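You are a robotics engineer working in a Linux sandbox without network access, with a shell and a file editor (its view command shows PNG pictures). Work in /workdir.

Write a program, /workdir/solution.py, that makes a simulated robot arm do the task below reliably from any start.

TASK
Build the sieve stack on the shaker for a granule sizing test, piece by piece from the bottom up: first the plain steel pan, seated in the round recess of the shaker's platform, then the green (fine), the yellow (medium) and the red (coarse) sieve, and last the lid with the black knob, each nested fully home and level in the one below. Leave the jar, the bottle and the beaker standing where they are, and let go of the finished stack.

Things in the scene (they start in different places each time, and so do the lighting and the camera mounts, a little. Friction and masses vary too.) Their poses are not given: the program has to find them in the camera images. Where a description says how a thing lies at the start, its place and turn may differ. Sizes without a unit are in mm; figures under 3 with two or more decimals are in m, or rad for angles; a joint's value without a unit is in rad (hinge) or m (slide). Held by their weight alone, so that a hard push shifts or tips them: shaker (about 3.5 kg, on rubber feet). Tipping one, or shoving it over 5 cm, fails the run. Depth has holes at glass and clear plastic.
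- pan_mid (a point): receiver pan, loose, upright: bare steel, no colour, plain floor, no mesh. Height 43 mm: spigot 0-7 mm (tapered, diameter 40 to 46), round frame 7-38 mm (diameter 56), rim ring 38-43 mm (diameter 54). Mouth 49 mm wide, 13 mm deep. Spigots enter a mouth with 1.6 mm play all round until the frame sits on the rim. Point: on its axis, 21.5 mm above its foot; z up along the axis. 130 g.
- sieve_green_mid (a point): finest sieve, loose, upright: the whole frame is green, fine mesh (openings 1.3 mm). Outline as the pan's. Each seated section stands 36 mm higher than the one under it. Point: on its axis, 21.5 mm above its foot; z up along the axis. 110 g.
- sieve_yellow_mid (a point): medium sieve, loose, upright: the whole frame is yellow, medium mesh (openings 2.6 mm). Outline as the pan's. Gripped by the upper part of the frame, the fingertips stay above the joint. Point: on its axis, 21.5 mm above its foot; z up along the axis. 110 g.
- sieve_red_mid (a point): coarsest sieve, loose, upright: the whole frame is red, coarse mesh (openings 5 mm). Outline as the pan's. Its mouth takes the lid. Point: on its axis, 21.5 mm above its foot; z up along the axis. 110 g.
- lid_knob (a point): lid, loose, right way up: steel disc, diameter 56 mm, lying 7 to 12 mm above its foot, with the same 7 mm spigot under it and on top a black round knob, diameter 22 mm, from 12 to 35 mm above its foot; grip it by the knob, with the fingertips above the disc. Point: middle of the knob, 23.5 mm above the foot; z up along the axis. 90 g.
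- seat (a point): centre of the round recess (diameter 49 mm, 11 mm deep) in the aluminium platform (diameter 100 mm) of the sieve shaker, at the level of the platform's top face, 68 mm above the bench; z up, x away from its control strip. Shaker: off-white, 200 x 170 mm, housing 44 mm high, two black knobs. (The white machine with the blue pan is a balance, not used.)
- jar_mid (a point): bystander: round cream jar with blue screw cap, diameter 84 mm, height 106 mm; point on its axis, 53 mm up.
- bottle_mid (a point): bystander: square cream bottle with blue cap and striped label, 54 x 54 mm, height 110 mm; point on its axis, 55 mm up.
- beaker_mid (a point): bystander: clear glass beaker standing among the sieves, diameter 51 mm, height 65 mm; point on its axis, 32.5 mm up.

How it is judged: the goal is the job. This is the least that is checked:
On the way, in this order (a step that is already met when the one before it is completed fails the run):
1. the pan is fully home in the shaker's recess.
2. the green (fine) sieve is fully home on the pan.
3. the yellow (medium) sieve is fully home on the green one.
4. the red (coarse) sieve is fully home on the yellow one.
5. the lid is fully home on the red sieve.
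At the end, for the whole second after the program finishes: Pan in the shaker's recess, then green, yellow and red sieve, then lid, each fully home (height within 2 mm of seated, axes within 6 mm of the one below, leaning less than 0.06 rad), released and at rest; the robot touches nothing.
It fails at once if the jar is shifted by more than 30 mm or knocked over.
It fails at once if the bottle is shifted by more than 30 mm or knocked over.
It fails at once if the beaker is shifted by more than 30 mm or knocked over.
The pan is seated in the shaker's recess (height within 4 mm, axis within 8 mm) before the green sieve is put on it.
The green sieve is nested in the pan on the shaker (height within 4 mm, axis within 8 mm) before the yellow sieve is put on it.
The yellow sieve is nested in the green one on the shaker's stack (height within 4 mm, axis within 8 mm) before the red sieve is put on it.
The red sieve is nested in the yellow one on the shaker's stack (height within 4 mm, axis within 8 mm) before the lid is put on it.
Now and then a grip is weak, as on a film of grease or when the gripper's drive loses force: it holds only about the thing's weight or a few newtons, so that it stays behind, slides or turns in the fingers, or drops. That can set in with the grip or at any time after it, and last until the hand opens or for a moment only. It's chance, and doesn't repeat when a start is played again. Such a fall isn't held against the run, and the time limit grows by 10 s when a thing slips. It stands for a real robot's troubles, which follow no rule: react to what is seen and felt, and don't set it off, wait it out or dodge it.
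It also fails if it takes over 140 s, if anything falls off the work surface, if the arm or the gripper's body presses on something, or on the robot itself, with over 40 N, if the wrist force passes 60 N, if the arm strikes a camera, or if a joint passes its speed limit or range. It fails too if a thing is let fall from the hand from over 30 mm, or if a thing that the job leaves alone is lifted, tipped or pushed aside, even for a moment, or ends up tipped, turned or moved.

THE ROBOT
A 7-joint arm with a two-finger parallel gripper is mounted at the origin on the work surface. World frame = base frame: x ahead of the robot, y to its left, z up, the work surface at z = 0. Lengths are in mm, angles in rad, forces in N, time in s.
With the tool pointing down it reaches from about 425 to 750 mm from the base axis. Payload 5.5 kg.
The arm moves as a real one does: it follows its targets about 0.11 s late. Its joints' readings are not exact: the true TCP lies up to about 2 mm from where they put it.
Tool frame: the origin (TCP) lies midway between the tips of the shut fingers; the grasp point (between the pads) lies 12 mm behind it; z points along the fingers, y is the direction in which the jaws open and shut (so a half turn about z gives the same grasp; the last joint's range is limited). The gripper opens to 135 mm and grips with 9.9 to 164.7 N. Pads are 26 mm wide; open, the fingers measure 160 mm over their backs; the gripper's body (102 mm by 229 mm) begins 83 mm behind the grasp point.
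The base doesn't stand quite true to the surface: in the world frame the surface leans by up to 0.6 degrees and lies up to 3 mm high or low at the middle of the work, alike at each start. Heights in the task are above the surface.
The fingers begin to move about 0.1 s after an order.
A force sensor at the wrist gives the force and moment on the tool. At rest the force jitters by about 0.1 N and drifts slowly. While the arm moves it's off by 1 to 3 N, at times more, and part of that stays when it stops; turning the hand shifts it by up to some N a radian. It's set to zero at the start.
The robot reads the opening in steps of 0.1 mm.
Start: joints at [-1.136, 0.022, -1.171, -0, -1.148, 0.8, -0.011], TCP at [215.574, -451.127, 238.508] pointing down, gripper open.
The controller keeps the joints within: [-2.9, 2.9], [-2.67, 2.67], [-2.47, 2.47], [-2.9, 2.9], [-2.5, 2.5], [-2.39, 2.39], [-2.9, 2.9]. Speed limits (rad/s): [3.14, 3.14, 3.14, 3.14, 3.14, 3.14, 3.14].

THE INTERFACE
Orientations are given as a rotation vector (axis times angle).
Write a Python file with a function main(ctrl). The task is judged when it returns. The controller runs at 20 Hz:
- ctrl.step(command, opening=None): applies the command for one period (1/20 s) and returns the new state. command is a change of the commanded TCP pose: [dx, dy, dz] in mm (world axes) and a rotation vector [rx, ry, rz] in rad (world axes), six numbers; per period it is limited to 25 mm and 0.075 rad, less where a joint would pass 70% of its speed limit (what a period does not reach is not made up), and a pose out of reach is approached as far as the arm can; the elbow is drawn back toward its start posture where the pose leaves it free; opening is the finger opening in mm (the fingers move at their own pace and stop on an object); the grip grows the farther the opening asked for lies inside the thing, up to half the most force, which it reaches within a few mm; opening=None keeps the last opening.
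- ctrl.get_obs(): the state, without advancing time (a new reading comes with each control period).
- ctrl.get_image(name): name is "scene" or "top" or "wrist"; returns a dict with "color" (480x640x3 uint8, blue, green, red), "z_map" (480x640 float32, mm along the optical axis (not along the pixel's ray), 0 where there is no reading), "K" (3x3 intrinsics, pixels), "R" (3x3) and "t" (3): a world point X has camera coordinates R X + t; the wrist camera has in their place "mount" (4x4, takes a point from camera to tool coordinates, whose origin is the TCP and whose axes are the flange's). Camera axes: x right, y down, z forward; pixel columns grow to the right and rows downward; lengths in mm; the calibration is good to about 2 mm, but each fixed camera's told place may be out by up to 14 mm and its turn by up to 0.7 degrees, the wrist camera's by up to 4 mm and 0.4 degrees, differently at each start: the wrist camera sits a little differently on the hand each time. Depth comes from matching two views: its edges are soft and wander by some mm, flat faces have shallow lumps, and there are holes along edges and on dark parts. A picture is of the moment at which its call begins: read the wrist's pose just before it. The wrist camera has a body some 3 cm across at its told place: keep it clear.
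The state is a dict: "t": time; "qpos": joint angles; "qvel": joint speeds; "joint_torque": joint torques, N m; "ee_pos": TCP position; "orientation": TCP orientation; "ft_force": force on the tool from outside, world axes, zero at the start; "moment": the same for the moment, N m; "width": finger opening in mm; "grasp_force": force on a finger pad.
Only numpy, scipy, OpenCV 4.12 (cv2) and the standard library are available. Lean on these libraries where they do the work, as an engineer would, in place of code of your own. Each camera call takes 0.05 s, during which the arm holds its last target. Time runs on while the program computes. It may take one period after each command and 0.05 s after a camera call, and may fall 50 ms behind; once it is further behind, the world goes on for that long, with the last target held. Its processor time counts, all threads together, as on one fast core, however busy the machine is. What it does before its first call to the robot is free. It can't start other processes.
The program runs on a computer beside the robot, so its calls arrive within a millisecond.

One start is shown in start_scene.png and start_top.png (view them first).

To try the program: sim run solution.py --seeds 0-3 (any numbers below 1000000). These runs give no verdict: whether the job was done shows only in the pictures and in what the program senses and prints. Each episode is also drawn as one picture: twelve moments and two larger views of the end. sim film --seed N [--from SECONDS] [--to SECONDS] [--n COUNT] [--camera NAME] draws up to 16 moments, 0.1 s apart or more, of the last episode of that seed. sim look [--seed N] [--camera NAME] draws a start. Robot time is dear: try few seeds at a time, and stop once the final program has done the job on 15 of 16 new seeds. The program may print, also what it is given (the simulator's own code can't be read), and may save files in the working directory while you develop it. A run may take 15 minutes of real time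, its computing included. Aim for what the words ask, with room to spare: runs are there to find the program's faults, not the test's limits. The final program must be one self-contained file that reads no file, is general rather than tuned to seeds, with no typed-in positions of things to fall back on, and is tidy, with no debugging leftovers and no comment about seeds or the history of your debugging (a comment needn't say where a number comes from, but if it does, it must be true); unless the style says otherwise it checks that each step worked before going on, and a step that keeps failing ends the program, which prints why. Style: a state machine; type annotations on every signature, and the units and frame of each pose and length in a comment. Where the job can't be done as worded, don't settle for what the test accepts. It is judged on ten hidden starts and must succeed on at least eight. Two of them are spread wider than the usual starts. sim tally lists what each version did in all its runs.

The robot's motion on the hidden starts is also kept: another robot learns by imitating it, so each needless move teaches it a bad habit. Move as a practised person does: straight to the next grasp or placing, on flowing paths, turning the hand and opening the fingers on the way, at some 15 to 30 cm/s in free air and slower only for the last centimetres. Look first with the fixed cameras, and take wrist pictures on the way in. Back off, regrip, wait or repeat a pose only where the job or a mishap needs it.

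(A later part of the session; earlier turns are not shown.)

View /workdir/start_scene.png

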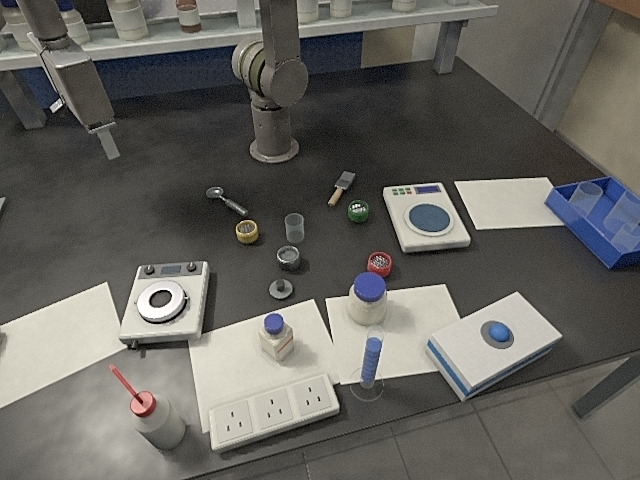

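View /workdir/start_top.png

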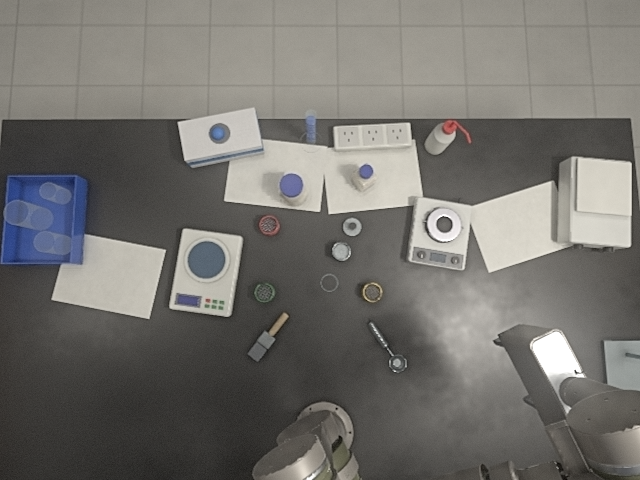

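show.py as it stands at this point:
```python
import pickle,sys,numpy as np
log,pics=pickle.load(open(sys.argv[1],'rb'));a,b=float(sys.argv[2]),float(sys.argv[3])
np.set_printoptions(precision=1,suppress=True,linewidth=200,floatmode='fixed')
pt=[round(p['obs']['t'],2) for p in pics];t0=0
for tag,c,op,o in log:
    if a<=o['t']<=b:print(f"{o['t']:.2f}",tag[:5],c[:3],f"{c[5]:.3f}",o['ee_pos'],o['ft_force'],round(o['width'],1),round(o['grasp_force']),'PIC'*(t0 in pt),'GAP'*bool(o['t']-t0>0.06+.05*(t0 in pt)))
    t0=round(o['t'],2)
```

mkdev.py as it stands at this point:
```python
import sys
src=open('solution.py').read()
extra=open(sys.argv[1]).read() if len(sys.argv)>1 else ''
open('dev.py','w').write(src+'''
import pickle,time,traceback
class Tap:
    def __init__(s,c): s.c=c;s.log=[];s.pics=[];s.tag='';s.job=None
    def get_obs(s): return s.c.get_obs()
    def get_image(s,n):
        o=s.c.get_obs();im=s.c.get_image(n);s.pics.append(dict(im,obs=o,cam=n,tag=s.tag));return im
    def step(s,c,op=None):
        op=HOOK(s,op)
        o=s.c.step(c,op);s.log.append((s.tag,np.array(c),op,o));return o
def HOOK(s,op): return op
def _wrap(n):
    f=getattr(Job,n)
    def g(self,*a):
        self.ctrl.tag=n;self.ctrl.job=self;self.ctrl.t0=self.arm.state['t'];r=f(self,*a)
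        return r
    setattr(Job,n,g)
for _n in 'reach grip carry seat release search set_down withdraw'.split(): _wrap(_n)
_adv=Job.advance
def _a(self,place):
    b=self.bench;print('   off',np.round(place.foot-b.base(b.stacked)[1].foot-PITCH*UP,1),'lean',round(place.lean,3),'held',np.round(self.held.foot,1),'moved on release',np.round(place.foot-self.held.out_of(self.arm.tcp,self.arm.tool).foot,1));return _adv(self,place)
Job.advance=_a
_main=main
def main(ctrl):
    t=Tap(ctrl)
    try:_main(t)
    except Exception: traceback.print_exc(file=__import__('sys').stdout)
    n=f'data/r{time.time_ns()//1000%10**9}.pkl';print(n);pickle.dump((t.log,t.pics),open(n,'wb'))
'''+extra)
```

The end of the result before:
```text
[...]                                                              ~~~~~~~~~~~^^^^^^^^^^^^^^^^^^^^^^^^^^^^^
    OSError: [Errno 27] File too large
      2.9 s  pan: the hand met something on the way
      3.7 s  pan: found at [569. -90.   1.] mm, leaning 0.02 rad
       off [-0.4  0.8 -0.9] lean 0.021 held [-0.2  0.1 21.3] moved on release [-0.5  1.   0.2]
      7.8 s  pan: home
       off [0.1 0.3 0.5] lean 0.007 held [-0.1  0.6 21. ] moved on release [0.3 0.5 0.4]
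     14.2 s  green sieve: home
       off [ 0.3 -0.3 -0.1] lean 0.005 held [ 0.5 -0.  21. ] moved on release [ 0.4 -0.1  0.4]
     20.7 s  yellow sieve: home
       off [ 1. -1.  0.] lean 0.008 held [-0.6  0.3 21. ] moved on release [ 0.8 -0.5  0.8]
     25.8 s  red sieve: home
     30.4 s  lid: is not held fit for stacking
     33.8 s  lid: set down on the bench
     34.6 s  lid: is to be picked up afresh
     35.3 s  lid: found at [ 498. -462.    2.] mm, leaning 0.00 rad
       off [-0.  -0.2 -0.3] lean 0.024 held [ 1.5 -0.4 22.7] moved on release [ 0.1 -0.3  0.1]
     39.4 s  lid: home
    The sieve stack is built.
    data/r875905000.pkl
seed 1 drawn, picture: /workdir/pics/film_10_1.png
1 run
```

```bash
cd /workdir; wc -l solution.py; ls -la data/r*; rm data/r*; python3 - <<'E'
s=open('mkdev.py').read()
s=s.replace("pickle.dump((t.log,t.pics),open(n,'wb'))","""[pickle.dump(dict(p,z_map=(p['z_map']*20).astype(np.uint16)),open(n+f'.{i}','wb')) for i,p in enumerate(t.pics)];pickle.dump((t.log,[dict(obs=p['obs'],tag=p['tag'],cam=p['cam']) for p in t.pics]),open(n,'wb'))""")
open('mkdev.py','w').write(s)
E
python3 mkdev.py; sim run dev.py --seeds 1; df -h . | tail -1
```

```text
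1223 solution.py
-rw-r--r-- 1 agent agent 67108864 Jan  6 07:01 data/r875905000.pkl
seed 1: ran (48.24 s, 0.49 s of it while the program computed)
  peaks (forces smoothed over 0.04 s; joint_speed as a share of its limit): {'wrist_N': 24.63, 'joint_speed': 0.34}
  printed:
      2.6 s  pan: the hand met something on the way
      3.4 s  pan: found at [569. -90.   2.] mm, leaning 0.03 rad
       off [-0.4  0.1 -0.9] lean 0.018 held [ 0.   0.1 21.3] moved on release [-0.4  0.2  0.3]
      7.6 s  pan: home
       off [-0.   0.   0.3] lean 0.007 held [-0.1  0.2 17. ] moved on release [0.1 0.4 0.1]
     14.3 s  green sieve: home
       off [ 0.5 -0.5  0.1] lean 0.007 held [ 0.6  0.  20.9] moved on release [ 0.7 -0.3  0.5]
     20.9 s  yellow sieve: home
       off [ 1.  -1.4 -0. ] lean 0.009 held [-0.1  0.2 21.1] moved on release [ 0.7 -1.   1.1]
     26.1 s  red sieve: home
     30.1 s  lid: is not held fit for stacking
     33.2 s  lid: set down on the bench
     34.0 s  lid: is to be picked up afresh
     34.8 s  lid: found at [ 591. -330.    2.] mm, leaning 0.00 rad
     37.1 s  lid: is not held fit for stacking
     40.2 s  lid: set down on the bench
     41.0 s  lid: is to be picked up afresh
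     41.7 s  lid: found at [ 591. -330.    2.] mm, leaning 0.01 rad
       off [ 0.2 -0.3 -0.5] lean 0.018 held [ 1.2  0.2 18.3] moved on release [-1.   0.6 -0. ]
     46.0 s  lid: home
    The sieve stack is built.
    data/r10637662.pkl
seed 1 drawn, picture: /workdir/pics/film_11_1.png
1 run
/dev/vda        252G  1.9G   80G   3% /
```

```bash
cd /workdir; python3 show.py data/r10637662.pkl 0 15
```

View /workdir/pics/film_11_1.png

```text
0.20 reach [ 0.9  1.0 -0.5] 0.000 [ 215.5 -450.8  238.0] [-0.1 -0.1 -0.1] 135.2 0 PIC GAP
0.25 reach [ 1.9  2.1 -1.0] 0.000 [ 215.5 -450.8  238.0] [-0.9 -0.4 -0.3] 135.2 0  
0.30 reach [ 3.5  3.8 -1.8] 0.000 [ 216.2 -450.1  237.6] [-0.7 -1.1  0.8] 130.8 0  
0.35 reach [ 4.9  5.4 -2.6] 0.001 [ 218.2 -447.6  236.4] [-0.9 -1.0  0.8] 122.6 0  
0.40 reach [ 6.3  6.9 -3.3] 0.001 [ 222.0 -444.2  234.4] [-0.8 -1.3  1.2] 113.3 0  
0.45 reach [ 7.6  8.4 -4.0] 0.003 [ 227.1 -438.8  231.8] [-1.2 -1.0  0.8] 103.4 0  
0.50 reach [ 8.7  9.6 -4.6] 0.004 [ 233.5 -431.6  228.5] [-1.0  0.0  1.1] 93.4 0  
0.55 reach [ 8.7  9.6 -4.6] 0.005 [ 241.1 -423.3  224.6] [-0.0  0.7  0.9] 83.3 0  
0.60 reach [ 8.7  9.6 -4.6] 0.006 [ 249.4 -414.1  220.3] [ 0.1  0.3 -0.1] 76.6 0  
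0.65 reach [ 8.7  9.6 -4.6] 0.007 [ 258.0 -404.6  215.9] [ 0.2  0.5 -0.8] 74.3 0  
0.70 reach [ 8.7  9.6 -4.6] 0.008 [ 266.7 -395.0  211.4] [ 0.3 -0.0 -1.2] 73.4 0  
0.75 reach [ 8.7  9.6 -4.6] 0.009 [ 275.5 -385.4  206.8] [ 0.5  0.9 -1.7] 73.2 0  
0.80 reach [ 8.7  9.6 -4.5] 0.009 [ 284.2 -375.8  202.3] [ 0.0 -0.3  0.0] 73.0 0  
0.85 reach [ 8.6  9.5 -4.5] 0.010 [ 292.9 -366.2  197.7] [-0.2 -0.1 -0.2] 73.0 0  
0.90 reach [ 8.6  9.5 -4.5] 0.011 [ 301.5 -356.6  193.2] [0.4 0.8 0.1] 73.0 0  
0.95 reach [ 8.6  9.5 -4.5] 0.011 [ 310.2 -347.1  188.7] [ 0.5  0.7 -0.0] 73.0 0  
1.00 reach [ 8.6  9.5 -4.5] 0.011 [ 318.8 -337.6  184.2] [ 0.5 -0.1  1.0] 73.0 0  
1.05 reach [ 8.6  9.5 -4.5] 0.012 [ 327.3 -327.9  179.6] [-0.2  0.0  0.8] 73.0 0  
1.10 reach [ 8.6  9.5 -4.5] 0.012 [ 335.5 -318.1  175.0] [-0.2  0.4 -0.2] 73.0 0  
1.15 reach [ 8.6  9.5 -4.5] 0.012 [ 343.5 -308.1  170.4] [-0.2  0.1 -1.3] 73.0 0  
1.20 reach [ 8.6  9.5 -4.5] 0.013 [ 351.2 -297.9  165.8] [ 0.7  0.7 -0.7] 73.0 0  
1.25 reach [ 8.6  9.4 -4.5] 0.013 [ 359.1 -288.0  161.8] [ 0.4  1.0 -0.2] 73.0 0  
1.30 reach [ 8.6  9.4 -4.5] 0.013 [ 367.7 -278.8  158.4] [0.2 0.9 1.1] 73.0 0  
1.35 reach [ 8.6  9.4 -4.5] 0.013 [ 376.7 -269.8  155.4] [0.9 0.5 1.1] 73.0 0  
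1.40 reach [ 8.6  9.4 -4.5] 0.013 [ 385.6 -260.6  151.7] [1.6 0.9 0.0] 73.0 0  
1.45 reach [ 8.6  9.4 -4.5] 0.013 [ 394.2 -251.3  147.5] [ 2.0  1.7 -0.4] 73.0 0  
1.50 reach [ 8.6  9.5 -4.5] 0.013 [ 402.7 -241.9  143.1] [ 0.9  0.9 -0.2] 73.0 0  
1.55 reach [ 8.6  9.5 -4.5] 0.012 [ 411.3 -232.5  138.7] [1.0 1.7 0.2] 73.0 0  
1.60 reach [ 8.6  9.5 -4.5] 0.012 [ 419.9 -223.2  134.3] [ 0.5  2.3 -1.0] 73.0 0  
1.65 reach [ 8.6  9.5 -4.5] 0.012 [ 428.4 -213.8  129.8] [ 0.4  2.3 -0.3] 73.0 0  
1.70 reach [ 8.6  9.5 -4.5] 0.011 [ 436.9 -204.3  125.2] [0.6 0.6 0.0] 73.0 0  
1.75 reach [ 8.6  9.5 -4.5] 0.011 [ 445.0 -194.7  120.1] [ 1.0  1.4 -0.2] 73.0 0  
1.80 reach [ 8.6  9.5 -4.5] 0.010 [ 452.7 -184.9  114.5] [0.7 2.0 1.2] 73.0 0  
1.85 reach [ 8.6  9.5 -4.5] 0.010 [ 459.8 -174.9  108.5] [1.4 2.1 1.1] 73.0 0  
1.90 reach [ 8.7  9.6 -4.5] 0.009 [ 467.5 -165.1  103.1] [1.5 1.7 0.3] 73.0 0  
1.95 reach [ 8.7  9.6 -4.6] 0.008 [ 475.8 -155.6   98.3] [ 2.2  2.2 -0.7] 73.0 0  
2.00 reach [ 8.6  9.5 -4.8] 0.007 [ 484.4 -146.2   93.8] [ 1.5  1.7 -0.2] 73.0 0  
2.05 reach [ 8.6  9.5 -5.1] 0.007 [ 493.1 -136.8   89.2] [1.4 1.7 0.3] 73.0 0  
2.10 reach [ 8.5  9.4 -5.5] 0.006 [ 501.7 -127.5   84.4] [1.5 1.9 0.0] 73.0 0  
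2.15 reach [ 8.3  9.2 -6.0] 0.005 [ 510.2 -118.2   79.3] [ 1.7  3.0 -0.2] 73.0 0  
2.25 reach [ 9.3  4.2 -6.3] 0.003 [ 524.2 -103.3   69.9] [ 2.0  3.3 -0.7] 73.0 0 PIC 
2.30 reach [ 9.0 -1.2 -5.8] 0.002 [530.4 -99.4  66.4] [0.5 3.9 1.1] 73.0 0  
2.35 reach [ 6.4  1.1 -5.7] 0.001 [538.9 -97.7  61.7] [2.0 2.8 0.8] 73.0 0  
2.40 reach [ 3.7  4.1 -5.3] 0.001 [547.4 -96.9  56.3] [3.6 0.5 0.9] 73.0 0  
2.45 reach [ 2.5  2.8 -4.4] 0.000 [553.3 -95.0  50.7] [ 3.3  0.7 -0.1] 73.0 0  
2.50 reach [ 2.0  2.2 -4.5] 0.000 [556.8 -92.1  45.6] [ 0.4  9.4 37.0] 73.0 22  
2.55 reach [ 0.0  0.0 10.0] 0.000 [561.9 -89.8  43.0] [5.0 2.5 0.4] 73.0 1  
2.60 reach [ 0.0  0.0 10.0] 0.000 [563.5 -88.3  42.1] [-1.6  3.4 -4.8] 73.0 0  
2.65 reach [ 0.0  0.0 10.0] 0.000 [567.5 -88.2  47.2] [ 4.0  2.0 -0.5] 73.0 0  
2.70 reach [0.0 0.0 6.0] 0.000 [568.7 -88.2  54.5] [2.7 1.3 1.2] 73.0 0  
2.75 reach [0.0 0.0 3.0] 0.000 [567.5 -87.9  61.5] [1.5 1.6 1.4] 73.0 0  
2.80 reach [0.0 0.0 1.0] 0.000 [566.7 -87.8  67.4] [1.1 1.9 1.9] 73.0 0  
2.85 reach [0.0 0.0 0.0] 0.000 [566.7 -87.7  71.3] [1.8 1.7 1.5] 73.0 0  
2.90 reach [0.0 0.0 0.0] 0.000 [566.8 -87.7  73.3] [1.3 1.9 0.7] 73.0 0  
2.95 reach [0.0 0.0 0.0] 0.000 [566.6 -87.7  74.1] [1.1 1.7 0.2] 73.0 0  
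3.00 searc [0.0 0.0 0.0] 0.000 [566.4 -87.6  74.5] [0.9 1.7 0.1] 73.0 0  
3.05 searc [0.0 0.0 0.0] 0.000 [566.2 -87.6  74.8] [1.4 1.7 0.0] 73.0 0  
3.10 searc [0.0 0.0 0.0] 0.000 [566.1 -87.5  75.1] [1.1 1.9 0.2] 73.0 0  
3.15 searc [0.0 0.0 0.0] 0.000 [566.1 -87.5  75.3] [1.5 2.0 0.1] 73.0 0  
3.35 searc [0.0 0.0 0.0] 0.000 [566.1 -87.5  76.0] [1.3 1.6 0.1] 73.0 0 PIC GAP
3.40 searc [0.0 0.0 0.0] 0.000 [566.1 -87.5  76.1] [1.4 1.9 0.3] 73.0 0  
3.60 reach [ 0.4 -0.3 -0.7] 0.003 [566.1 -87.4  76.2] [ 1.5  2.0 -0.1] 73.0 0 PIC GAP
3.65 reach [ 0.4 -0.3 -1.8] 0.012 [566.1 -87.4  76.2] [ 1.4  2.0 -0.0] 73.0 0  
3.70 reach [ 0.5 -0.3 -2.1] 0.021 [566.1 -87.4  76.2] [ 1.5  1.8 -0.3] 73.0 0  
3.75 reach [ 0.5 -0.3 -2.4] 0.031 [566.1 -87.4  76.2] [ 2.3  2.2 -0.3] 73.0 0  
3.80 reach [ 0.6 -0.3 -2.8] 0.040 [566.1 -87.4  76.2] [ 2.0  2.3 -0.3] 73.0 0  
3.85 reach [ 0.5 -0.4 -3.0] 0.037 [566.1 -87.4  75.8] [ 0.8  2.7 -0.4] 73.0 0  
3.90 reach [ 0.4 -0.4 -3.3] 0.026 [566.6 -87.5  74.6] [1.0 2.4 0.9] 73.0 0  
3.95 reach [ 0.2 -0.1 -5.3] 0.004 [567.8 -87.7  72.4] [ 1.4  2.3 -0.1] 73.0 0  
4.00 reach [ 0.0  0.0 -6.6] 0.000 [568.8 -87.9  68.9] [1.9 2.9 0.6] 73.0 0  
4.05 reach [ 0.0  0.0 -5.5] 0.000 [569.5 -88.0  63.4] [2.1 3.3 1.3] 73.0 0  
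4.10 reach [ 0.0  0.0 -5.4] 0.000 [570.1 -88.1  56.3] [ 2.0  2.8 -0.2] 73.0 0  
4.15 reach [ 0.0  0.0 -5.4] 0.000 [570.2 -88.1  49.0] [2.4 2.5 0.3] 73.0 0  
4.20 reach [ 0.0  0.0 -5.2] 0.000 [570.1 -88.1  41.9] [ 1.9  2.1 -0.2] 73.0 0  
4.25 reach [ 0.0  0.0 -3.1] 0.000 [569.8 -88.0  35.3] [ 1.9  2.1 -0.9] 73.0 0  
4.30 reach [ 0.0  0.0 -1.3] 0.000 [569.6 -88.0  29.7] [ 2.3  2.9 -1.1] 73.0 0  
4.35 grip [0.0 0.0 0.0] 0.000 [569.4 -88.0  25.9] [ 1.7  2.9 -1.1] 73.0 0  
4.40 grip [0.0 0.0 0.0] 0.000 [569.3 -88.0  23.9] [ 1.8  3.6 -0.6] 73.0 0  
4.45 grip [0.0 0.0 0.0] 0.000 [569.3 -88.3  23.2] [ 1.7  2.4 -0.5] 68.6 0  
4.50 grip [0.0 0.0 0.0] 0.000 [569.4 -88.6  22.9] [2.1 2.5 0.1] 60.6 0  
4.55 grip [0.0 0.0 0.0] 0.000 [569.6 -88.9  22.9] [1.6 3.4 1.8] 54.8 82  
4.60 grip [0.0 0.0 0.0] 0.000 [569.6 -89.1  22.9] [1.9 3.3 2.6] 54.8 82  
4.65 carry [0.0 0.0 1.4] 0.000 [569.7 -89.3  22.8] [1.9 3.1 3.0] 54.8 82  
4.70 carry [0.0 0.0 3.0] 0.000 [569.7 -89.4  22.9] [1.9 3.3 2.8] 54.8 82  
4.75 carry [0.0 0.0 5.4] 0.000 [569.7 -89.5  22.9] [2.1 3.7 2.8] 54.8 82  
4.80 carry [0.0 0.0 7.6] 0.000 [570.0 -89.7  23.2] [ 0.6  3.1 -3.4] 54.8 82  
4.85 carry [0.0 0.0 9.8] 0.000 [570.6 -89.9  26.3] [ 3.7  2.4 -3.9] 54.8 82  
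4.90 carry [ 0.0  0.0 10.8] 0.000 [569.4 -89.7  33.2] [ 1.6  2.9 -3.6] 54.8 82  
4.95 carry [-0.7 -0.8  8.7] 0.000 [568.6 -89.7  43.3] [ 1.1  2.2 -2.3] 54.8 82  
5.00 carry [-3.0 -3.6  6.9] 0.000 [568.6 -90.1  54.5] [1.9 3.2 0.2] 54.8 82  
5.05 carry [-5.1 -6.2  6.6] 0.000 [568.2 -91.9  64.7] [ 2.6  4.3 -0.1] 54.8 82  
5.10 carry [-6.9 -8.5  6.3] 0.000 [565.5 -95.8  73.3] [ 4.1  5.2 -0.3] 54.8 82  
5.15 carry [-7.9 -9.7  5.7] 0.000 [ 560.6 -102.1   81.1] [ 2.1  4.2 -2.0] 54.8 82  
5.20 carry [-8.1 -9.9  4.9] 0.000 [ 555.3 -110.6   89.6] [ 2.4  4.0 -0.3] 54.8 82  
5.25 carry [ -8.3 -10.1   4.4] 0.000 [ 549.7 -120.4   97.3] [ 2.8  3.7 -1.0] 54.8 82  
5.30 carry [ -8.3 -10.2   4.0] 0.000 [ 542.5 -130.5  103.2] [2.1 2.3 0.2] 54.8 82  
5.35 carry [ -8.4 -10.3   3.7] 0.000 [ 534.3 -140.7  107.9] [ 2.0  1.5 -0.5] 54.8 82  
5.40 carry [ -8.4 -10.3   3.5] 0.000 [ 525.6 -151.0  112.0] [ 1.8  2.1 -1.2] 54.8 82  
5.45 carry [ -8.5 -10.3   3.4] 0.000 [ 516.9 -161.3  115.8] [ 2.3  2.7 -1.4] 54.8 82  
5.50 carry [ -8.5 -10.3   3.4] 0.000 [ 508.3 -171.7  119.3] [ 1.8  2.1 -1.0] 54.8 82  
5.55 carry [ -8.5 -10.3   3.4] 0.000 [ 499.7 -182.1  122.7] [ 2.8  2.5 -0.6] 54.8 82  
5.65 carry [ -8.5 -10.3   3.4] 0.000 [ 486.0 -199.0  128.4] [ 3.0  3.6 -1.4] 54.8 82 PIC 
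5.70 carry [ -8.5 -10.3   3.4] 0.000 [ 480.6 -205.7  130.2] [ 2.7  3.9 -2.3] 54.8 82  
5.80 carry [ -8.4 -10.4   3.4] 0.000 [ 468.4 -219.8  134.7] [ 2.7  3.8 -1.0] 54.8 82 PIC 
5.85 carry [ -8.4 -10.5   3.1] 0.000 [ 462.8 -226.1  136.3] [ 3.1  4.3 -2.0] 54.8 82  
5.90 carry [ -8.3 -10.6   2.8] 0.000 [ 455.8 -234.6  138.7] [ 1.9  4.3 -1.5] 54.8 82  
5.95 carry [ -8.3 -10.7   2.2] 0.000 [ 447.9 -244.4  141.5] [ 1.3  3.4 -1.6] 54.8 82  
6.00 carry [ -8.3 -10.8   1.4] 0.000 [ 439.6 -254.8  144.2] [ 1.1  1.9 -0.2] 54.8 82  
6.05 carry [ -8.1 -10.5  -0.0] 0.000 [ 431.3 -265.5  146.3] [2.6 2.0 0.5] 54.8 82  
6.10 carry [-6.6 -8.8 -1.9] 0.000 [ 423.1 -276.2  147.5] [ 1.4  2.4 -0.2] 54.8 82  
6.15 carry [-4.7 -6.4 -4.0] 0.000 [ 415.1 -285.8  147.3] [1.7 1.5 0.3] 54.8 82  
6.25 carry [-2.5 -3.7 -5.8] 0.000 [ 402.2 -296.8  143.1] [1.9 2.0 0.3] 54.8 82 PIC 
6.30 carry [-0.6 -1.2 -7.2] 0.000 [ 398.4 -298.9  139.7] [ 1.0  2.3 -0.1] 54.8 82  
6.35 carry [ 0.3 -0.1 -5.8] 0.000 [ 396.2 -300.7  134.5] [ 0.3  1.9 -1.3] 54.8 82  
6.40 carry [ 0.2 -0.0 -5.3] 0.000 [ 395.6 -301.9  128.7] [ 1.1  3.2 -0.9] 54.8 82  
6.45 carry [ 0.1  0.0 -5.4] 0.000 [ 396.4 -303.0  123.3] [ 2.3  2.5 -1.7] 54.8 82  
6.50 carry [ 0.0  0.0 -5.4] 0.000 [ 397.3 -303.7  118.4] [ 2.7  2.1 -1.3] 54.8 82  
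6.55 carry [ 0.0  0.0 -4.4] 0.000 [ 397.9 -304.2  113.1] [ 2.4  3.5 -0.6] 54.8 82  
6.60 carry [ 0.0  0.0 -2.4] 0.000 [ 398.1 -304.3  107.6] [ 2.2  2.7 -2.1] 54.8 82  
6.65 seat [ 0.0  0.0 -1.2] 0.000 [ 398.0 -304.3  103.0] [ 2.1  2.6 -2.0] 54.8 82  
6.70 seat [ 0.0  0.0 -1.2] 0.000 [ 398.0 -304.2   99.8] [ 1.2  1.9 -1.5] 54.8 82  
6.75 seat [ 0.0  0.0 -1.2] 0.000 [ 398.0 -304.2   97.7] [ 2.1  2.7 -1.3] 54.8 82  
6.80 seat [ 0.0  0.0 -1.2] 0.000 [ 398.1 -304.3   96.0] [ 2.0  2.9 -1.7] 54.8 82  
6.85 seat [ 0.0  0.0 -1.2] 0.000 [ 398.2 -304.4   94.5] [ 2.1  3.2 -1.4] 54.8 82  
6.90 seat [-0.0  0.1 -1.2] 0.000 [ 398.3 -304.5   93.0] [ 2.2  2.8 -1.4] 54.8 82  
6.95 seat [-0.0  0.1 -1.2] 0.000 [ 398.3 -304.5   91.6] [ 2.0  3.0 -0.9] 54.8 82  
7.00 seat [-0.0  0.1 -1.2] 0.000 [ 398.3 -304.5   90.2] [ 2.5  2.7 -0.9] 54.8 82  
7.05 seat [-0.0  0.1 -1.2] 0.000 [ 398.2 -304.4   88.9] [ 2.7  2.5 -1.4] 54.8 82  
7.10 seat [-0.0  0.1 -0.6] 0.000 [ 398.2 -304.4   87.6] [ 1.9  2.6 -1.2] 54.8 82  
7.15 seat [-0.0  0.1 -0.6] 0.000 [ 398.1 -304.4   86.5] [ 1.9  2.9 -1.0] 54.8 82  
7.20 seat [ 0.0  0.0 -0.6] 0.000 [ 398.1 -304.3   85.6] [ 1.7  2.5 -1.3] 54.8 82  
7.25 seat [ 0.0  0.0 -0.6] 0.000 [ 398.0 -304.3   84.9] [ 1.7  2.5 -1.1] 54.8 82  
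7.30 seat [ 0.0  0.0 -0.6] 0.000 [ 398.1 -304.3   84.8] [-0.5  4.8 15.4] 54.8 82  
7.35 seat [0.0 0.0 1.8] 0.000 [ 398.1 -304.3   84.8] [-1.7  5.6 20.0] 54.8 82  
7.40 relea [0.0 0.0 0.0] 0.000 [ 398.1 -304.3   84.8] [-1.4  5.8 19.9] 54.8 82  
7.45 relea [0.0 0.0 0.0] 0.000 [ 398.1 -304.4   84.8] [-1.4  5.7 19.9] 54.8 82  
7.50 relea [0.0 0.0 0.0] 0.000 [ 398.0 -304.3   84.6] [-0.4  4.6  0.1] 59.2 0  
7.55 relea [0.0 0.0 0.0] 0.000 [ 398.1 -304.4   84.6] [ 2.0  2.0 -0.2] 67.0 0  
7.60 relea [0.0 0.0 0.0] 0.000 [ 398.1 -304.4   84.6] [ 1.4  3.0 -0.1] 70.8 0  
7.70 reach [0.0 0.0 1.5] 0.000 [ 398.1 -304.4   84.6] [ 1.9  2.7 -0.0] 72.7 0 PIC 
7.75 reach [0.0 0.0 3.0] 0.000 [ 398.1 -304.4   84.6] [1.9 2.5 0.2] 72.9 0  
7.80 reach [0.0 0.0 5.4] 0.000 [ 398.1 -304.4   84.6] [1.9 2.6 0.2] 73.0 0  
7.85 reach [0.0 0.0 7.7] 0.000 [ 399.0 -305.0   86.1] [ 1.5  3.2 -2.2] 73.0 0  
7.90 reach [0.0 0.0 9.9] 0.000 [ 399.7 -305.6   90.8] [ 2.4  2.2 -1.4] 73.0 0  
7.95 reach [ 0.2  0.2 11.0] -0.000 [ 399.2 -305.2   97.9] [ 3.1  2.7 -1.2] 73.0 0  
8.00 reach [2.1 2.1 8.8] -0.000 [ 398.7 -304.8  107.2] [1.2 3.4 0.1] 73.0 0  
8.05 reach [4.3 4.3 7.0] -0.001 [ 399.4 -304.4  117.1] [-0.2  2.4  0.1] 73.0 0  
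8.10 reach [6.6 6.6 5.5] -0.004 [ 402.1 -302.5  125.9] [0.3 1.0 0.9] 73.0 0  
8.15 reach [8.7 8.6 3.9] -0.009 [ 406.8 -298.5  133.8] [0.9 0.6 0.5] 73.0 0  
8.20 reach [9.4 9.3 2.2] -0.014 [ 413.7 -292.5  141.2] [0.4 3.0 1.2] 73.0 0  
8.25 reach [9.3 9.2 0.9] -0.018 [ 421.9 -284.5  146.5] [0.7 2.0 1.8] 73.0 0  
8.30 reach [9.1 9.1 0.1] -0.022 [ 430.0 -275.1  149.3] [1.4 3.1 1.9] 73.0 0  
8.35 reach [ 8.9  8.9 -0.4] -0.024 [ 437.9 -265.3  150.4] [0.4 2.8 0.6] 73.0 0  
8.40 reach [ 8.7  8.7 -0.8] -0.027 [ 446.7 -256.1  150.7] [2.4 2.5 0.8] 73.0 0  
8.45 reach [ 8.5  8.5 -1.0] -0.029 [ 455.7 -247.3  150.4] [2.7 2.4 0.0] 73.0 0  
8.50 reach [ 8.4  8.3 -1.1] -0.030 [ 464.5 -238.7  149.7] [ 2.0  2.2 -0.2] 73.0 0  
8.55 reach [ 8.3  8.2 -1.1] -0.032 [ 473.1 -230.2  148.7] [1.3 2.6 0.3] 73.0 0  
8.60 reach [ 8.1  8.1 -1.0] -0.033 [ 481.4 -221.8  147.7] [ 0.9  3.2 -0.6] 73.0 0  
8.65 reach [ 8.0  8.0 -1.0] -0.033 [ 489.7 -213.6  146.6] [ 1.1  1.7 -0.1] 73.0 0  
8.70 reach [ 8.0  7.9 -1.0] -0.034 [ 497.9 -205.5  145.6] [ 1.4  1.3 -0.7] 73.0 0  
8.75 reach [ 7.9  7.9 -1.0] -0.035 [ 505.9 -197.6  144.5] [1.6 1.4 0.0] 73.0 0  
8.80 reach [ 7.9  7.8 -1.0] -0.035 [ 513.9 -189.7  143.5] [ 1.3  0.5 -0.1] 73.0 0  
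8.85 reach [ 7.8  7.8 -1.0] -0.035 [ 521.9 -181.8  142.5] [1.2 0.4 0.3] 73.0 0  
8.90 reach [ 7.8  7.8 -1.0] -0.035 [ 529.8 -174.0  141.5] [ 0.1  0.0 -1.0] 73.0 0  
8.95 reach [ 7.8  7.8 -1.0] -0.035 [ 537.7 -166.3  140.6] [-0.1  0.8 -0.6] 73.0 0  
9.00 reach [ 7.9  7.8 -1.0] -0.035 [ 545.5 -158.5  139.6] [ 0.2 -0.1 -0.4] 73.0 0  
9.05 reach [ 7.9  7.9 -1.0] -0.035 [ 553.4 -150.7  138.6] [ 1.3  0.3 -0.2] 73.0 0  
9.10 reach [ 8.0  7.9 -1.0] -0.034 [ 561.3 -143.0  137.6] [-0.3 -0.5 -0.1] 73.0 0  
9.15 reach [ 8.0  8.0 -1.0] -0.034 [ 569.2 -135.2  136.6] [ 0.1 -0.0  0.9] 73.0 0  
9.20 reach [ 8.1  8.1 -1.0] -0.033 [ 577.2 -127.3  135.6] [0.4 0.2 0.9] 73.0 0  
9.25 reach [ 8.2  8.2 -1.1] -0.032 [ 585.3 -119.3  134.6] [0.1 0.1 0.6] 73.0 0  
9.30 reach [ 8.4  8.3 -1.1] -0.031 [ 593.5 -111.3  133.6] [-0.0  0.3  0.1] 73.0 0  
9.35 reach [ 8.5  8.5 -1.1] -0.029 [ 601.8 -103.2  132.6] [-1.3 -1.1  0.2] 73.0 0  
9.40 reach [ 8.6  8.6 -1.5] -0.027 [610.2 -94.9 131.5] [-1.6 -0.0 -0.7] 73.0 0  
9.50 reach [ 9.0  8.7 -2.1] -0.025 [624.4 -81.0 129.2] [-1.2 -0.7 -0.4] 73.0 0 PIC 
9.55 reach [ 9.4  8.8 -2.9] -0.022 [629.7 -75.5 128.2] [-2.4 -1.1  1.1] 73.0 0  
9.60 reach [ 9.6  8.7 -4.0] -0.018 [637.1 -68.5 126.5] [-2.8 -0.6  1.3] 73.0 0  
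9.65 reach [ 9.5  8.5 -5.5] -0.014 [646.1 -60.5 123.7] [-1.4 -1.5  1.0] 73.0 0  
9.70 reach [ 9.1  8.0 -7.3] -0.010 [655.7 -52.1 119.6] [-1.1 -0.8  1.8] 73.0 0  
9.75 reach [ 8.0  7.0 -9.3] -0.006 [665.1 -43.8 114.1] [-1.5 -0.1  2.2] 73.0 0  
9.80 reach [  6.2   5.3 -11.3] -0.003 [674.0 -36.0 106.7] [-0.9 -0.7  3.1] 73.0 0  
9.85 reach [  3.8   3.3 -12.4] -0.001 [681.4 -29.2  97.3] [ 0.5 -0.0  1.8] 73.0 0  
9.90 reach [  1.5   1.3 -11.1] -0.000 [685.0 -23.9  86.4] [-0.2  0.3 -0.8] 73.0 0  
9.95 reach [ 0.2  0.2 -9.0] -0.000 [687.9 -20.5  76.5] [-1.7  0.2 -0.7] 73.0 0  
10.00 reach [ 0.0  0.0 -6.8] 0.000 [691.8 -18.7  67.4] [ 0.1  0.4 -0.3] 73.0 0  
10.05 reach [ 0.0  0.0 -5.5] 0.000 [693.9 -17.8  58.8] [ 0.5 -0.1  0.1] 73.0 0  
10.10 reach [ 0.0  0.0 -5.4] 0.000 [694.4 -17.4  51.2] [-0.7 -0.6 -0.6] 73.0 0  
10.15 reach [ 0.0  0.0 -5.4] 0.000 [694.3 -17.1  44.7] [-1.4 -0.9  0.7] 73.0 0  
10.20 reach [ 0.0  0.0 -5.1] 0.000 [694.3 -16.9  38.7] [-1.4 -0.5  0.4] 73.0 0  
10.25 reach [ 0.0  0.0 -3.0] 0.000 [694.4 -16.7  33.0] [-1.5 -0.7 -0.2] 73.0 0  
10.30 reach [ 0.0  0.0 -1.5] 0.000 [694.3 -16.5  28.1] [-0.8 -1.1 -1.0] 73.0 0  
10.35 grip [0.0 0.0 0.0] 0.000 [694.1 -16.3  24.7] [-1.6 -1.1 -0.7] 73.0 0  
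10.40 grip [0.0 0.0 0.0] 0.000 [694.0 -16.2  23.0] [-1.6 -0.7 -0.8] 73.0 0  
10.45 grip [0.0 0.0 0.0] 0.000 [694.0 -16.1  22.4] [-1.6 -0.5  0.2] 68.6 0  
10.50 grip [0.0 0.0 0.0] 0.000 [694.2 -16.0  22.3] [-1.5 -0.6  0.3] 60.6 0  
10.55 grip [0.0 0.0 0.0] 0.000 [694.4 -15.9  22.3] [-1.5 -0.8  2.4] 54.8 82  
10.60 grip [0.0 0.0 0.0] 0.000 [694.4 -15.9  22.3] [-1.6 -1.2  1.6] 54.8 82  
10.65 carry [0.0 0.0 1.5] 0.000 [694.4 -15.9  22.3] [-1.6 -1.0  1.7] 54.8 82  
10.70 carry [0.0 0.0 3.0] 0.000 [694.4 -15.9  22.3] [-1.6 -1.1  1.7] 54.8 82  
10.75 carry [0.0 0.0 5.5] 0.000 [694.4 -15.8  22.3] [-1.7 -0.8  1.4] 55.1 53  
10.80 carry [0.0 0.0 7.8] 0.000 [694.9 -15.8  22.9] [-3.3 -0.2 -3.9] 55.2 37  
10.85 carry [ 0.0  0.0 10.0] 0.000 [695.8 -15.8  26.3] [-0.8  0.1 -2.6] 55.2 35  
10.90 carry [ 0.0  0.0 12.2] 0.000 [694.5 -15.7  32.5] [-1.5 -0.4 -3.7] 55.2 35  
10.95 carry [-0.3 -0.3 13.8] 0.000 [693.2 -15.7  42.4] [-2.3  0.0 -2.2] 55.2 35  
11.00 carry [-1.1 -1.1 13.8] 0.000 [693.3 -15.7  55.0] [-1.7 -1.7 -1.9] 55.2 35  
11.05 carry [-2.1 -2.0 13.6] 0.000 [693.7 -15.7  68.7] [-1.9 -0.9 -0.3] 55.2 35  
11.10 carry [-3.3 -3.2 13.1] 0.000 [693.1 -15.7  82.6] [-1.3 -0.9 -0.9] 55.2 35  
11.15 carry [-4.6 -4.5 12.3] 0.000 [691.2 -16.4  96.2] [-0.2  0.4 -1.2] 55.2 35  
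11.20 carry [-6.0 -5.9 11.0] 0.000 [688.0 -19.0 109.3] [-0.9  0.9 -0.6] 55.2 35  
11.25 carry [-7.3 -7.1  9.4] 0.000 [683.1 -23.5 122.1] [-0.2  0.8  0.0] 55.2 35  
11.30 carry [-8.3 -8.1  7.5] 0.000 [677.3 -29.6 133.8] [-2.9  1.2 -2.3] 55.2 35  
11.35 carry [-9.0 -8.8  5.7] 0.000 [672.1 -36.9 145.8] [-0.1  1.1  0.5] 55.2 35  
11.40 carry [-9.5 -9.3  4.1] 0.000 [664.6 -45.2 155.4] [ 0.7 -0.7 -0.1] 55.2 35  
11.45 carry [-9.7 -9.5  2.7] 0.000 [653.8 -53.9 161.9] [-1.6 -1.0  0.2] 55.2 35  
11.50 carry [-9.9 -9.7  1.5] 0.000 [642.9 -63.1 166.2] [-2.5 -0.6 -0.5] 55.2 35  
11.55 carry [-9.9 -9.7  1.0] 0.000 [633.2 -72.6 169.0] [-1.8 -1.0  0.4] 55.2 35  
11.60 carry [-9.9 -9.7  0.9] 0.000 [623.6 -82.4 170.8] [-2.7 -0.5 -1.2] 55.2 35  
11.65 carry [-9.9 -9.7  0.9] 0.000 [613.8 -92.2 172.0] [-1.8 -1.7 -1.1] 55.2 35  
11.70 carry [-9.9 -9.7  0.9] 0.000 [ 603.9 -101.9  173.0] [-2.3 -0.7 -2.2] 55.2 35  
11.75 carry [-9.9 -9.7  0.9] 0.000 [ 594.0 -111.7  174.0] [-1.7 -1.0 -1.1] 55.2 35  
11.80 carry [-9.9 -9.7  0.9] 0.000 [ 584.1 -121.4  175.0] [-1.5 -0.2 -1.2] 55.2 35  
11.85 carry [-9.9 -9.7  0.9] 0.000 [ 574.3 -131.2  175.9] [-2.4 -0.8 -0.1] 55.2 35  
11.90 carry [-9.9 -9.7  0.9] 0.000 [ 564.4 -140.9  176.9] [-2.0 -0.2  0.0] 55.2 35  
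11.95 carry [-9.9 -9.7  0.9] 0.000 [ 554.6 -150.7  177.9] [-1.0 -1.0 -0.6] 55.2 35  
12.00 carry [-9.9 -9.7  0.9] 0.000 [ 544.7 -160.5  178.9] [-0.6 -1.7 -1.9] 55.2 35  
12.05 carry [-9.9 -9.7  0.9] 0.000 [ 534.9 -170.2  179.9] [-0.8 -0.9 -1.3] 55.2 35  
12.10 carry [-9.9 -9.7  0.9] 0.000 [ 525.0 -180.0  180.8] [-0.4  0.1 -2.8] 55.2 35  
12.15 carry [-9.9 -9.7  0.9] 0.000 [ 515.2 -189.7  181.8] [-1.4 -0.6 -1.8] 55.2 35  
12.20 carry [-9.9 -9.7  0.9] 0.000 [ 505.3 -199.5  182.8] [-1.8 -0.1 -0.5] 55.2 35  
12.30 carry [-9.9 -9.7  0.9] 0.000 [ 488.9 -215.1  184.5] [-1.1  0.4 -0.1] 55.2 35 PIC 
12.35 carry [-9.9 -9.7  0.9] 0.000 [ 482.9 -221.7  184.9] [ 0.4  0.3 -2.0] 55.2 35  
12.40 carry [-10.0  -9.7   0.5] 0.000 [ 474.9 -229.9  185.5] [-0.3 -0.6 -0.4] 55.2 35  
12.45 carry [-10.0  -9.7   0.0] 0.000 [ 465.6 -239.0  186.2] [-1.0 -0.1 -0.7] 55.2 35  
12.50 carry [-10.0  -9.7  -0.7] 0.000 [ 455.8 -248.4  186.6] [-2.4 -0.4  0.5] 55.2 35  
12.55 carry [-9.9 -9.6 -1.6] 0.000 [ 445.9 -258.1  186.6] [-0.9 -0.6  0.4] 55.2 35  
12.60 carry [-9.6 -9.3 -3.1] 0.000 [ 436.1 -267.8  185.8] [-2.0 -0.3  0.2] 55.2 35  
12.65 carry [-7.9 -7.7 -4.8] 0.000 [ 426.3 -277.4  184.0] [-2.1 -1.3  0.7] 55.2 35  
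12.75 carry [-5.4 -5.2 -6.3] 0.000 [ 411.7 -291.3  178.3] [-3.2 -1.7  0.0] 55.2 35 PIC 
12.80 carry [-2.7 -2.7 -7.4] 0.000 [ 407.5 -295.6  174.8] [-1.8 -1.4  0.5] 55.2 35  
12.85 carry [-0.5 -0.6 -6.6] 0.000 [ 403.6 -299.4  169.2] [-2.3 -1.6 -0.2] 55.2 35  
12.90 carry [ 0.0 -0.1 -5.5] 0.000 [ 400.6 -301.5  162.3] [-1.0 -1.4 -1.3] 55.2 35  
12.95 carry [ 0.0 -0.0 -5.5] 0.000 [ 398.4 -302.1  155.5] [-1.8 -1.1 -0.8] 55.2 35  
13.00 carry [ 0.0  0.0 -5.4] 0.000 [ 396.9 -302.0  149.3] [-2.5 -1.6 -1.0] 55.2 35  
13.05 carry [ 0.0  0.0 -4.5] 0.000 [ 396.8 -302.3  143.6] [-2.4 -0.2 -1.3] 55.2 35  
13.10 carry [ 0.0  0.0 -2.4] 0.000 [ 397.3 -302.9  138.6] [-2.0 -0.3 -2.1] 55.2 35  
13.15 seat [ 0.3 -0.3 -1.2] 0.000 [ 397.7 -303.4  134.8] [-1.9 -0.5 -1.9] 55.2 35  
13.20 seat [ 0.2 -0.2 -1.2] 0.000 [ 397.9 -303.8  132.6] [-2.2 -0.7 -1.5] 55.2 35  
13.25 seat [ 0.1 -0.1 -1.2] 0.000 [ 398.3 -304.3  131.3] [-1.3 -0.1 -1.1] 55.2 35  
13.30 seat [ 0.0 -0.0 -1.2] 0.000 [ 398.7 -304.8  130.3] [-1.5 -0.2 -0.8] 55.2 35  
13.35 seat [-0.1  0.1 -1.2] 0.000 [ 399.0 -305.1  129.4] [-1.2 -0.7 -0.9] 55.2 35  
13.40 seat [-0.2  0.2 -1.2] 0.000 [ 399.1 -305.3  128.2] [-1.5 -1.1 -0.8] 55.2 35  
13.45 seat [-0.2  0.2 -1.2] 0.000 [ 399.0 -305.3  126.9] [-1.6 -1.1 -0.6] 55.2 35  
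13.50 seat [-0.2  0.2 -1.2] 0.000 [ 398.8 -305.1  125.4] [-1.8 -0.5 -0.7] 55.2 35  
13.55 seat [-0.1  0.2 -1.2] 0.000 [ 398.5 -304.9  123.8] [-1.5 -0.4 -1.0] 55.2 35  
13.60 seat [-0.1  0.1 -0.6] 0.000 [ 398.3 -304.7  122.3] [-1.7 -1.0 -1.5] 55.2 35  
13.65 seat [ 0.0  0.1 -0.6] 0.000 [ 398.1 -304.5  121.1] [-1.4 -0.7 -1.6] 55.2 35  
13.70 seat [ 0.1  0.0 -0.6] 0.000 [ 398.0 -304.5  120.3] [-2.2 -0.5  3.4] 55.2 35  
13.75 seat [ 0.1  0.0 -0.6] 0.000 [ 398.1 -304.5  119.8] [-2.3 -0.6  3.7] 55.3 35  
13.80 seat [ 0.1  0.0 -0.6] 0.000 [ 398.1 -304.5  119.2] [-2.3 -0.7  3.4] 55.3 35  
13.85 seat [ 0.1  0.0 -0.6] 0.000 [ 398.1 -304.5  118.6] [-2.6 -0.3  3.1] 55.3 35  
13.90 seat [ 0.1  0.0 -0.6] 0.000 [ 398.1 -304.5  118.0] [-2.7 -0.3  3.4] 55.3 35  
13.95 seat [ 0.1  0.1 -0.6] 0.000 [ 398.1 -304.6  117.4] [-3.0 -0.4  3.5] 55.3 35  
14.00 seat [0.0 0.0 1.8] 0.000 [ 398.2 -304.6  116.9] [-2.6 -0.5  3.0] 55.3 35  
14.10 relea [0.0 0.0 0.0] 0.000 [ 398.2 -304.6  116.9] [-2.1 -0.4  1.3] 55.3 35 PIC 
14.15 relea [0.0 0.0 0.0] 0.000 [ 398.2 -304.6  116.9] [-1.8 -0.5  1.3] 55.3 35  
14.20 relea [0.0 0.0 0.0] 0.000 [ 398.2 -304.6  116.9] [-1.8 -0.3 -0.1] 59.7 0  
14.25 relea [0.0 0.0 0.0] 0.000 [ 398.2 -304.6  116.9] [-1.7 -0.6  0.1] 67.3 0  
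14.30 relea [0.0 0.0 0.0] 0.000 [ 398.2 -304.6  116.9] [-1.7 -0.5 -0.0] 71.0 0  
14.40 reach [0.0 0.0 1.5] 0.000 [ 398.2 -304.6  116.9] [-1.8 -0.5 -0.0] 72.7 0 PIC 
14.45 reach [0.0 0.0 3.1] 0.000 [ 398.2 -304.6  116.9] [-2.1 -0.6 -0.0] 72.9 0  
14.50 reach [0.0 0.0 5.6] 0.000 [ 398.5 -304.8  117.3] [-2.4  0.2 -2.8] 73.0 0  
14.55 reach [0.0 0.0 7.8] 0.000 [ 399.2 -305.4  120.3] [-2.0 -0.3 -2.0] 73.0 0  
14.60 reach [ 0.0  0.0 10.0] 0.000 [ 399.9 -305.9  126.0] [-0.7 -0.6 -2.1] 73.0 0  
14.65 reach [0.0 0.0 9.5] 0.000 [ 400.0 -306.0  133.9] [-1.6 -1.2 -0.4] 73.0 0  
14.70 reach [0.4 2.0 6.9] 0.000 [ 399.9 -305.9  142.7] [-1.4 -1.3  0.6] 73.0 0  
14.75 reach [1.2 5.4 4.2] 0.000 [ 400.1 -305.2  150.8] [-1.6 -2.7  0.3] 73.0 0  
14.80 reach [1.9 8.4 2.6] 0.000 [ 400.7 -302.3  157.5] [-1.6 -3.0  1.2] 73.0 0  
14.85 reach [ 2.4 11.0  1.2] 0.000 [ 401.7 -296.4  162.5] [-2.3 -2.5  2.1] 73.0 0  
14.90 reach [ 2.9 13.1 -0.1] 0.000 [ 403.9 -288.0  166.6] [-2.9 -2.3 -0.4] 73.0 0  
14.95 reach [ 3.0 13.6 -1.0] 0.000 [ 407.3 -277.7  170.5] [-1.5 -3.3  1.3] 73.0 0  
15.00 reach [ 3.0 13.5 -1.6] 0.000 [ 409.6 -264.8  171.8] [-0.8 -2.4  2.2] 73.0 0
```

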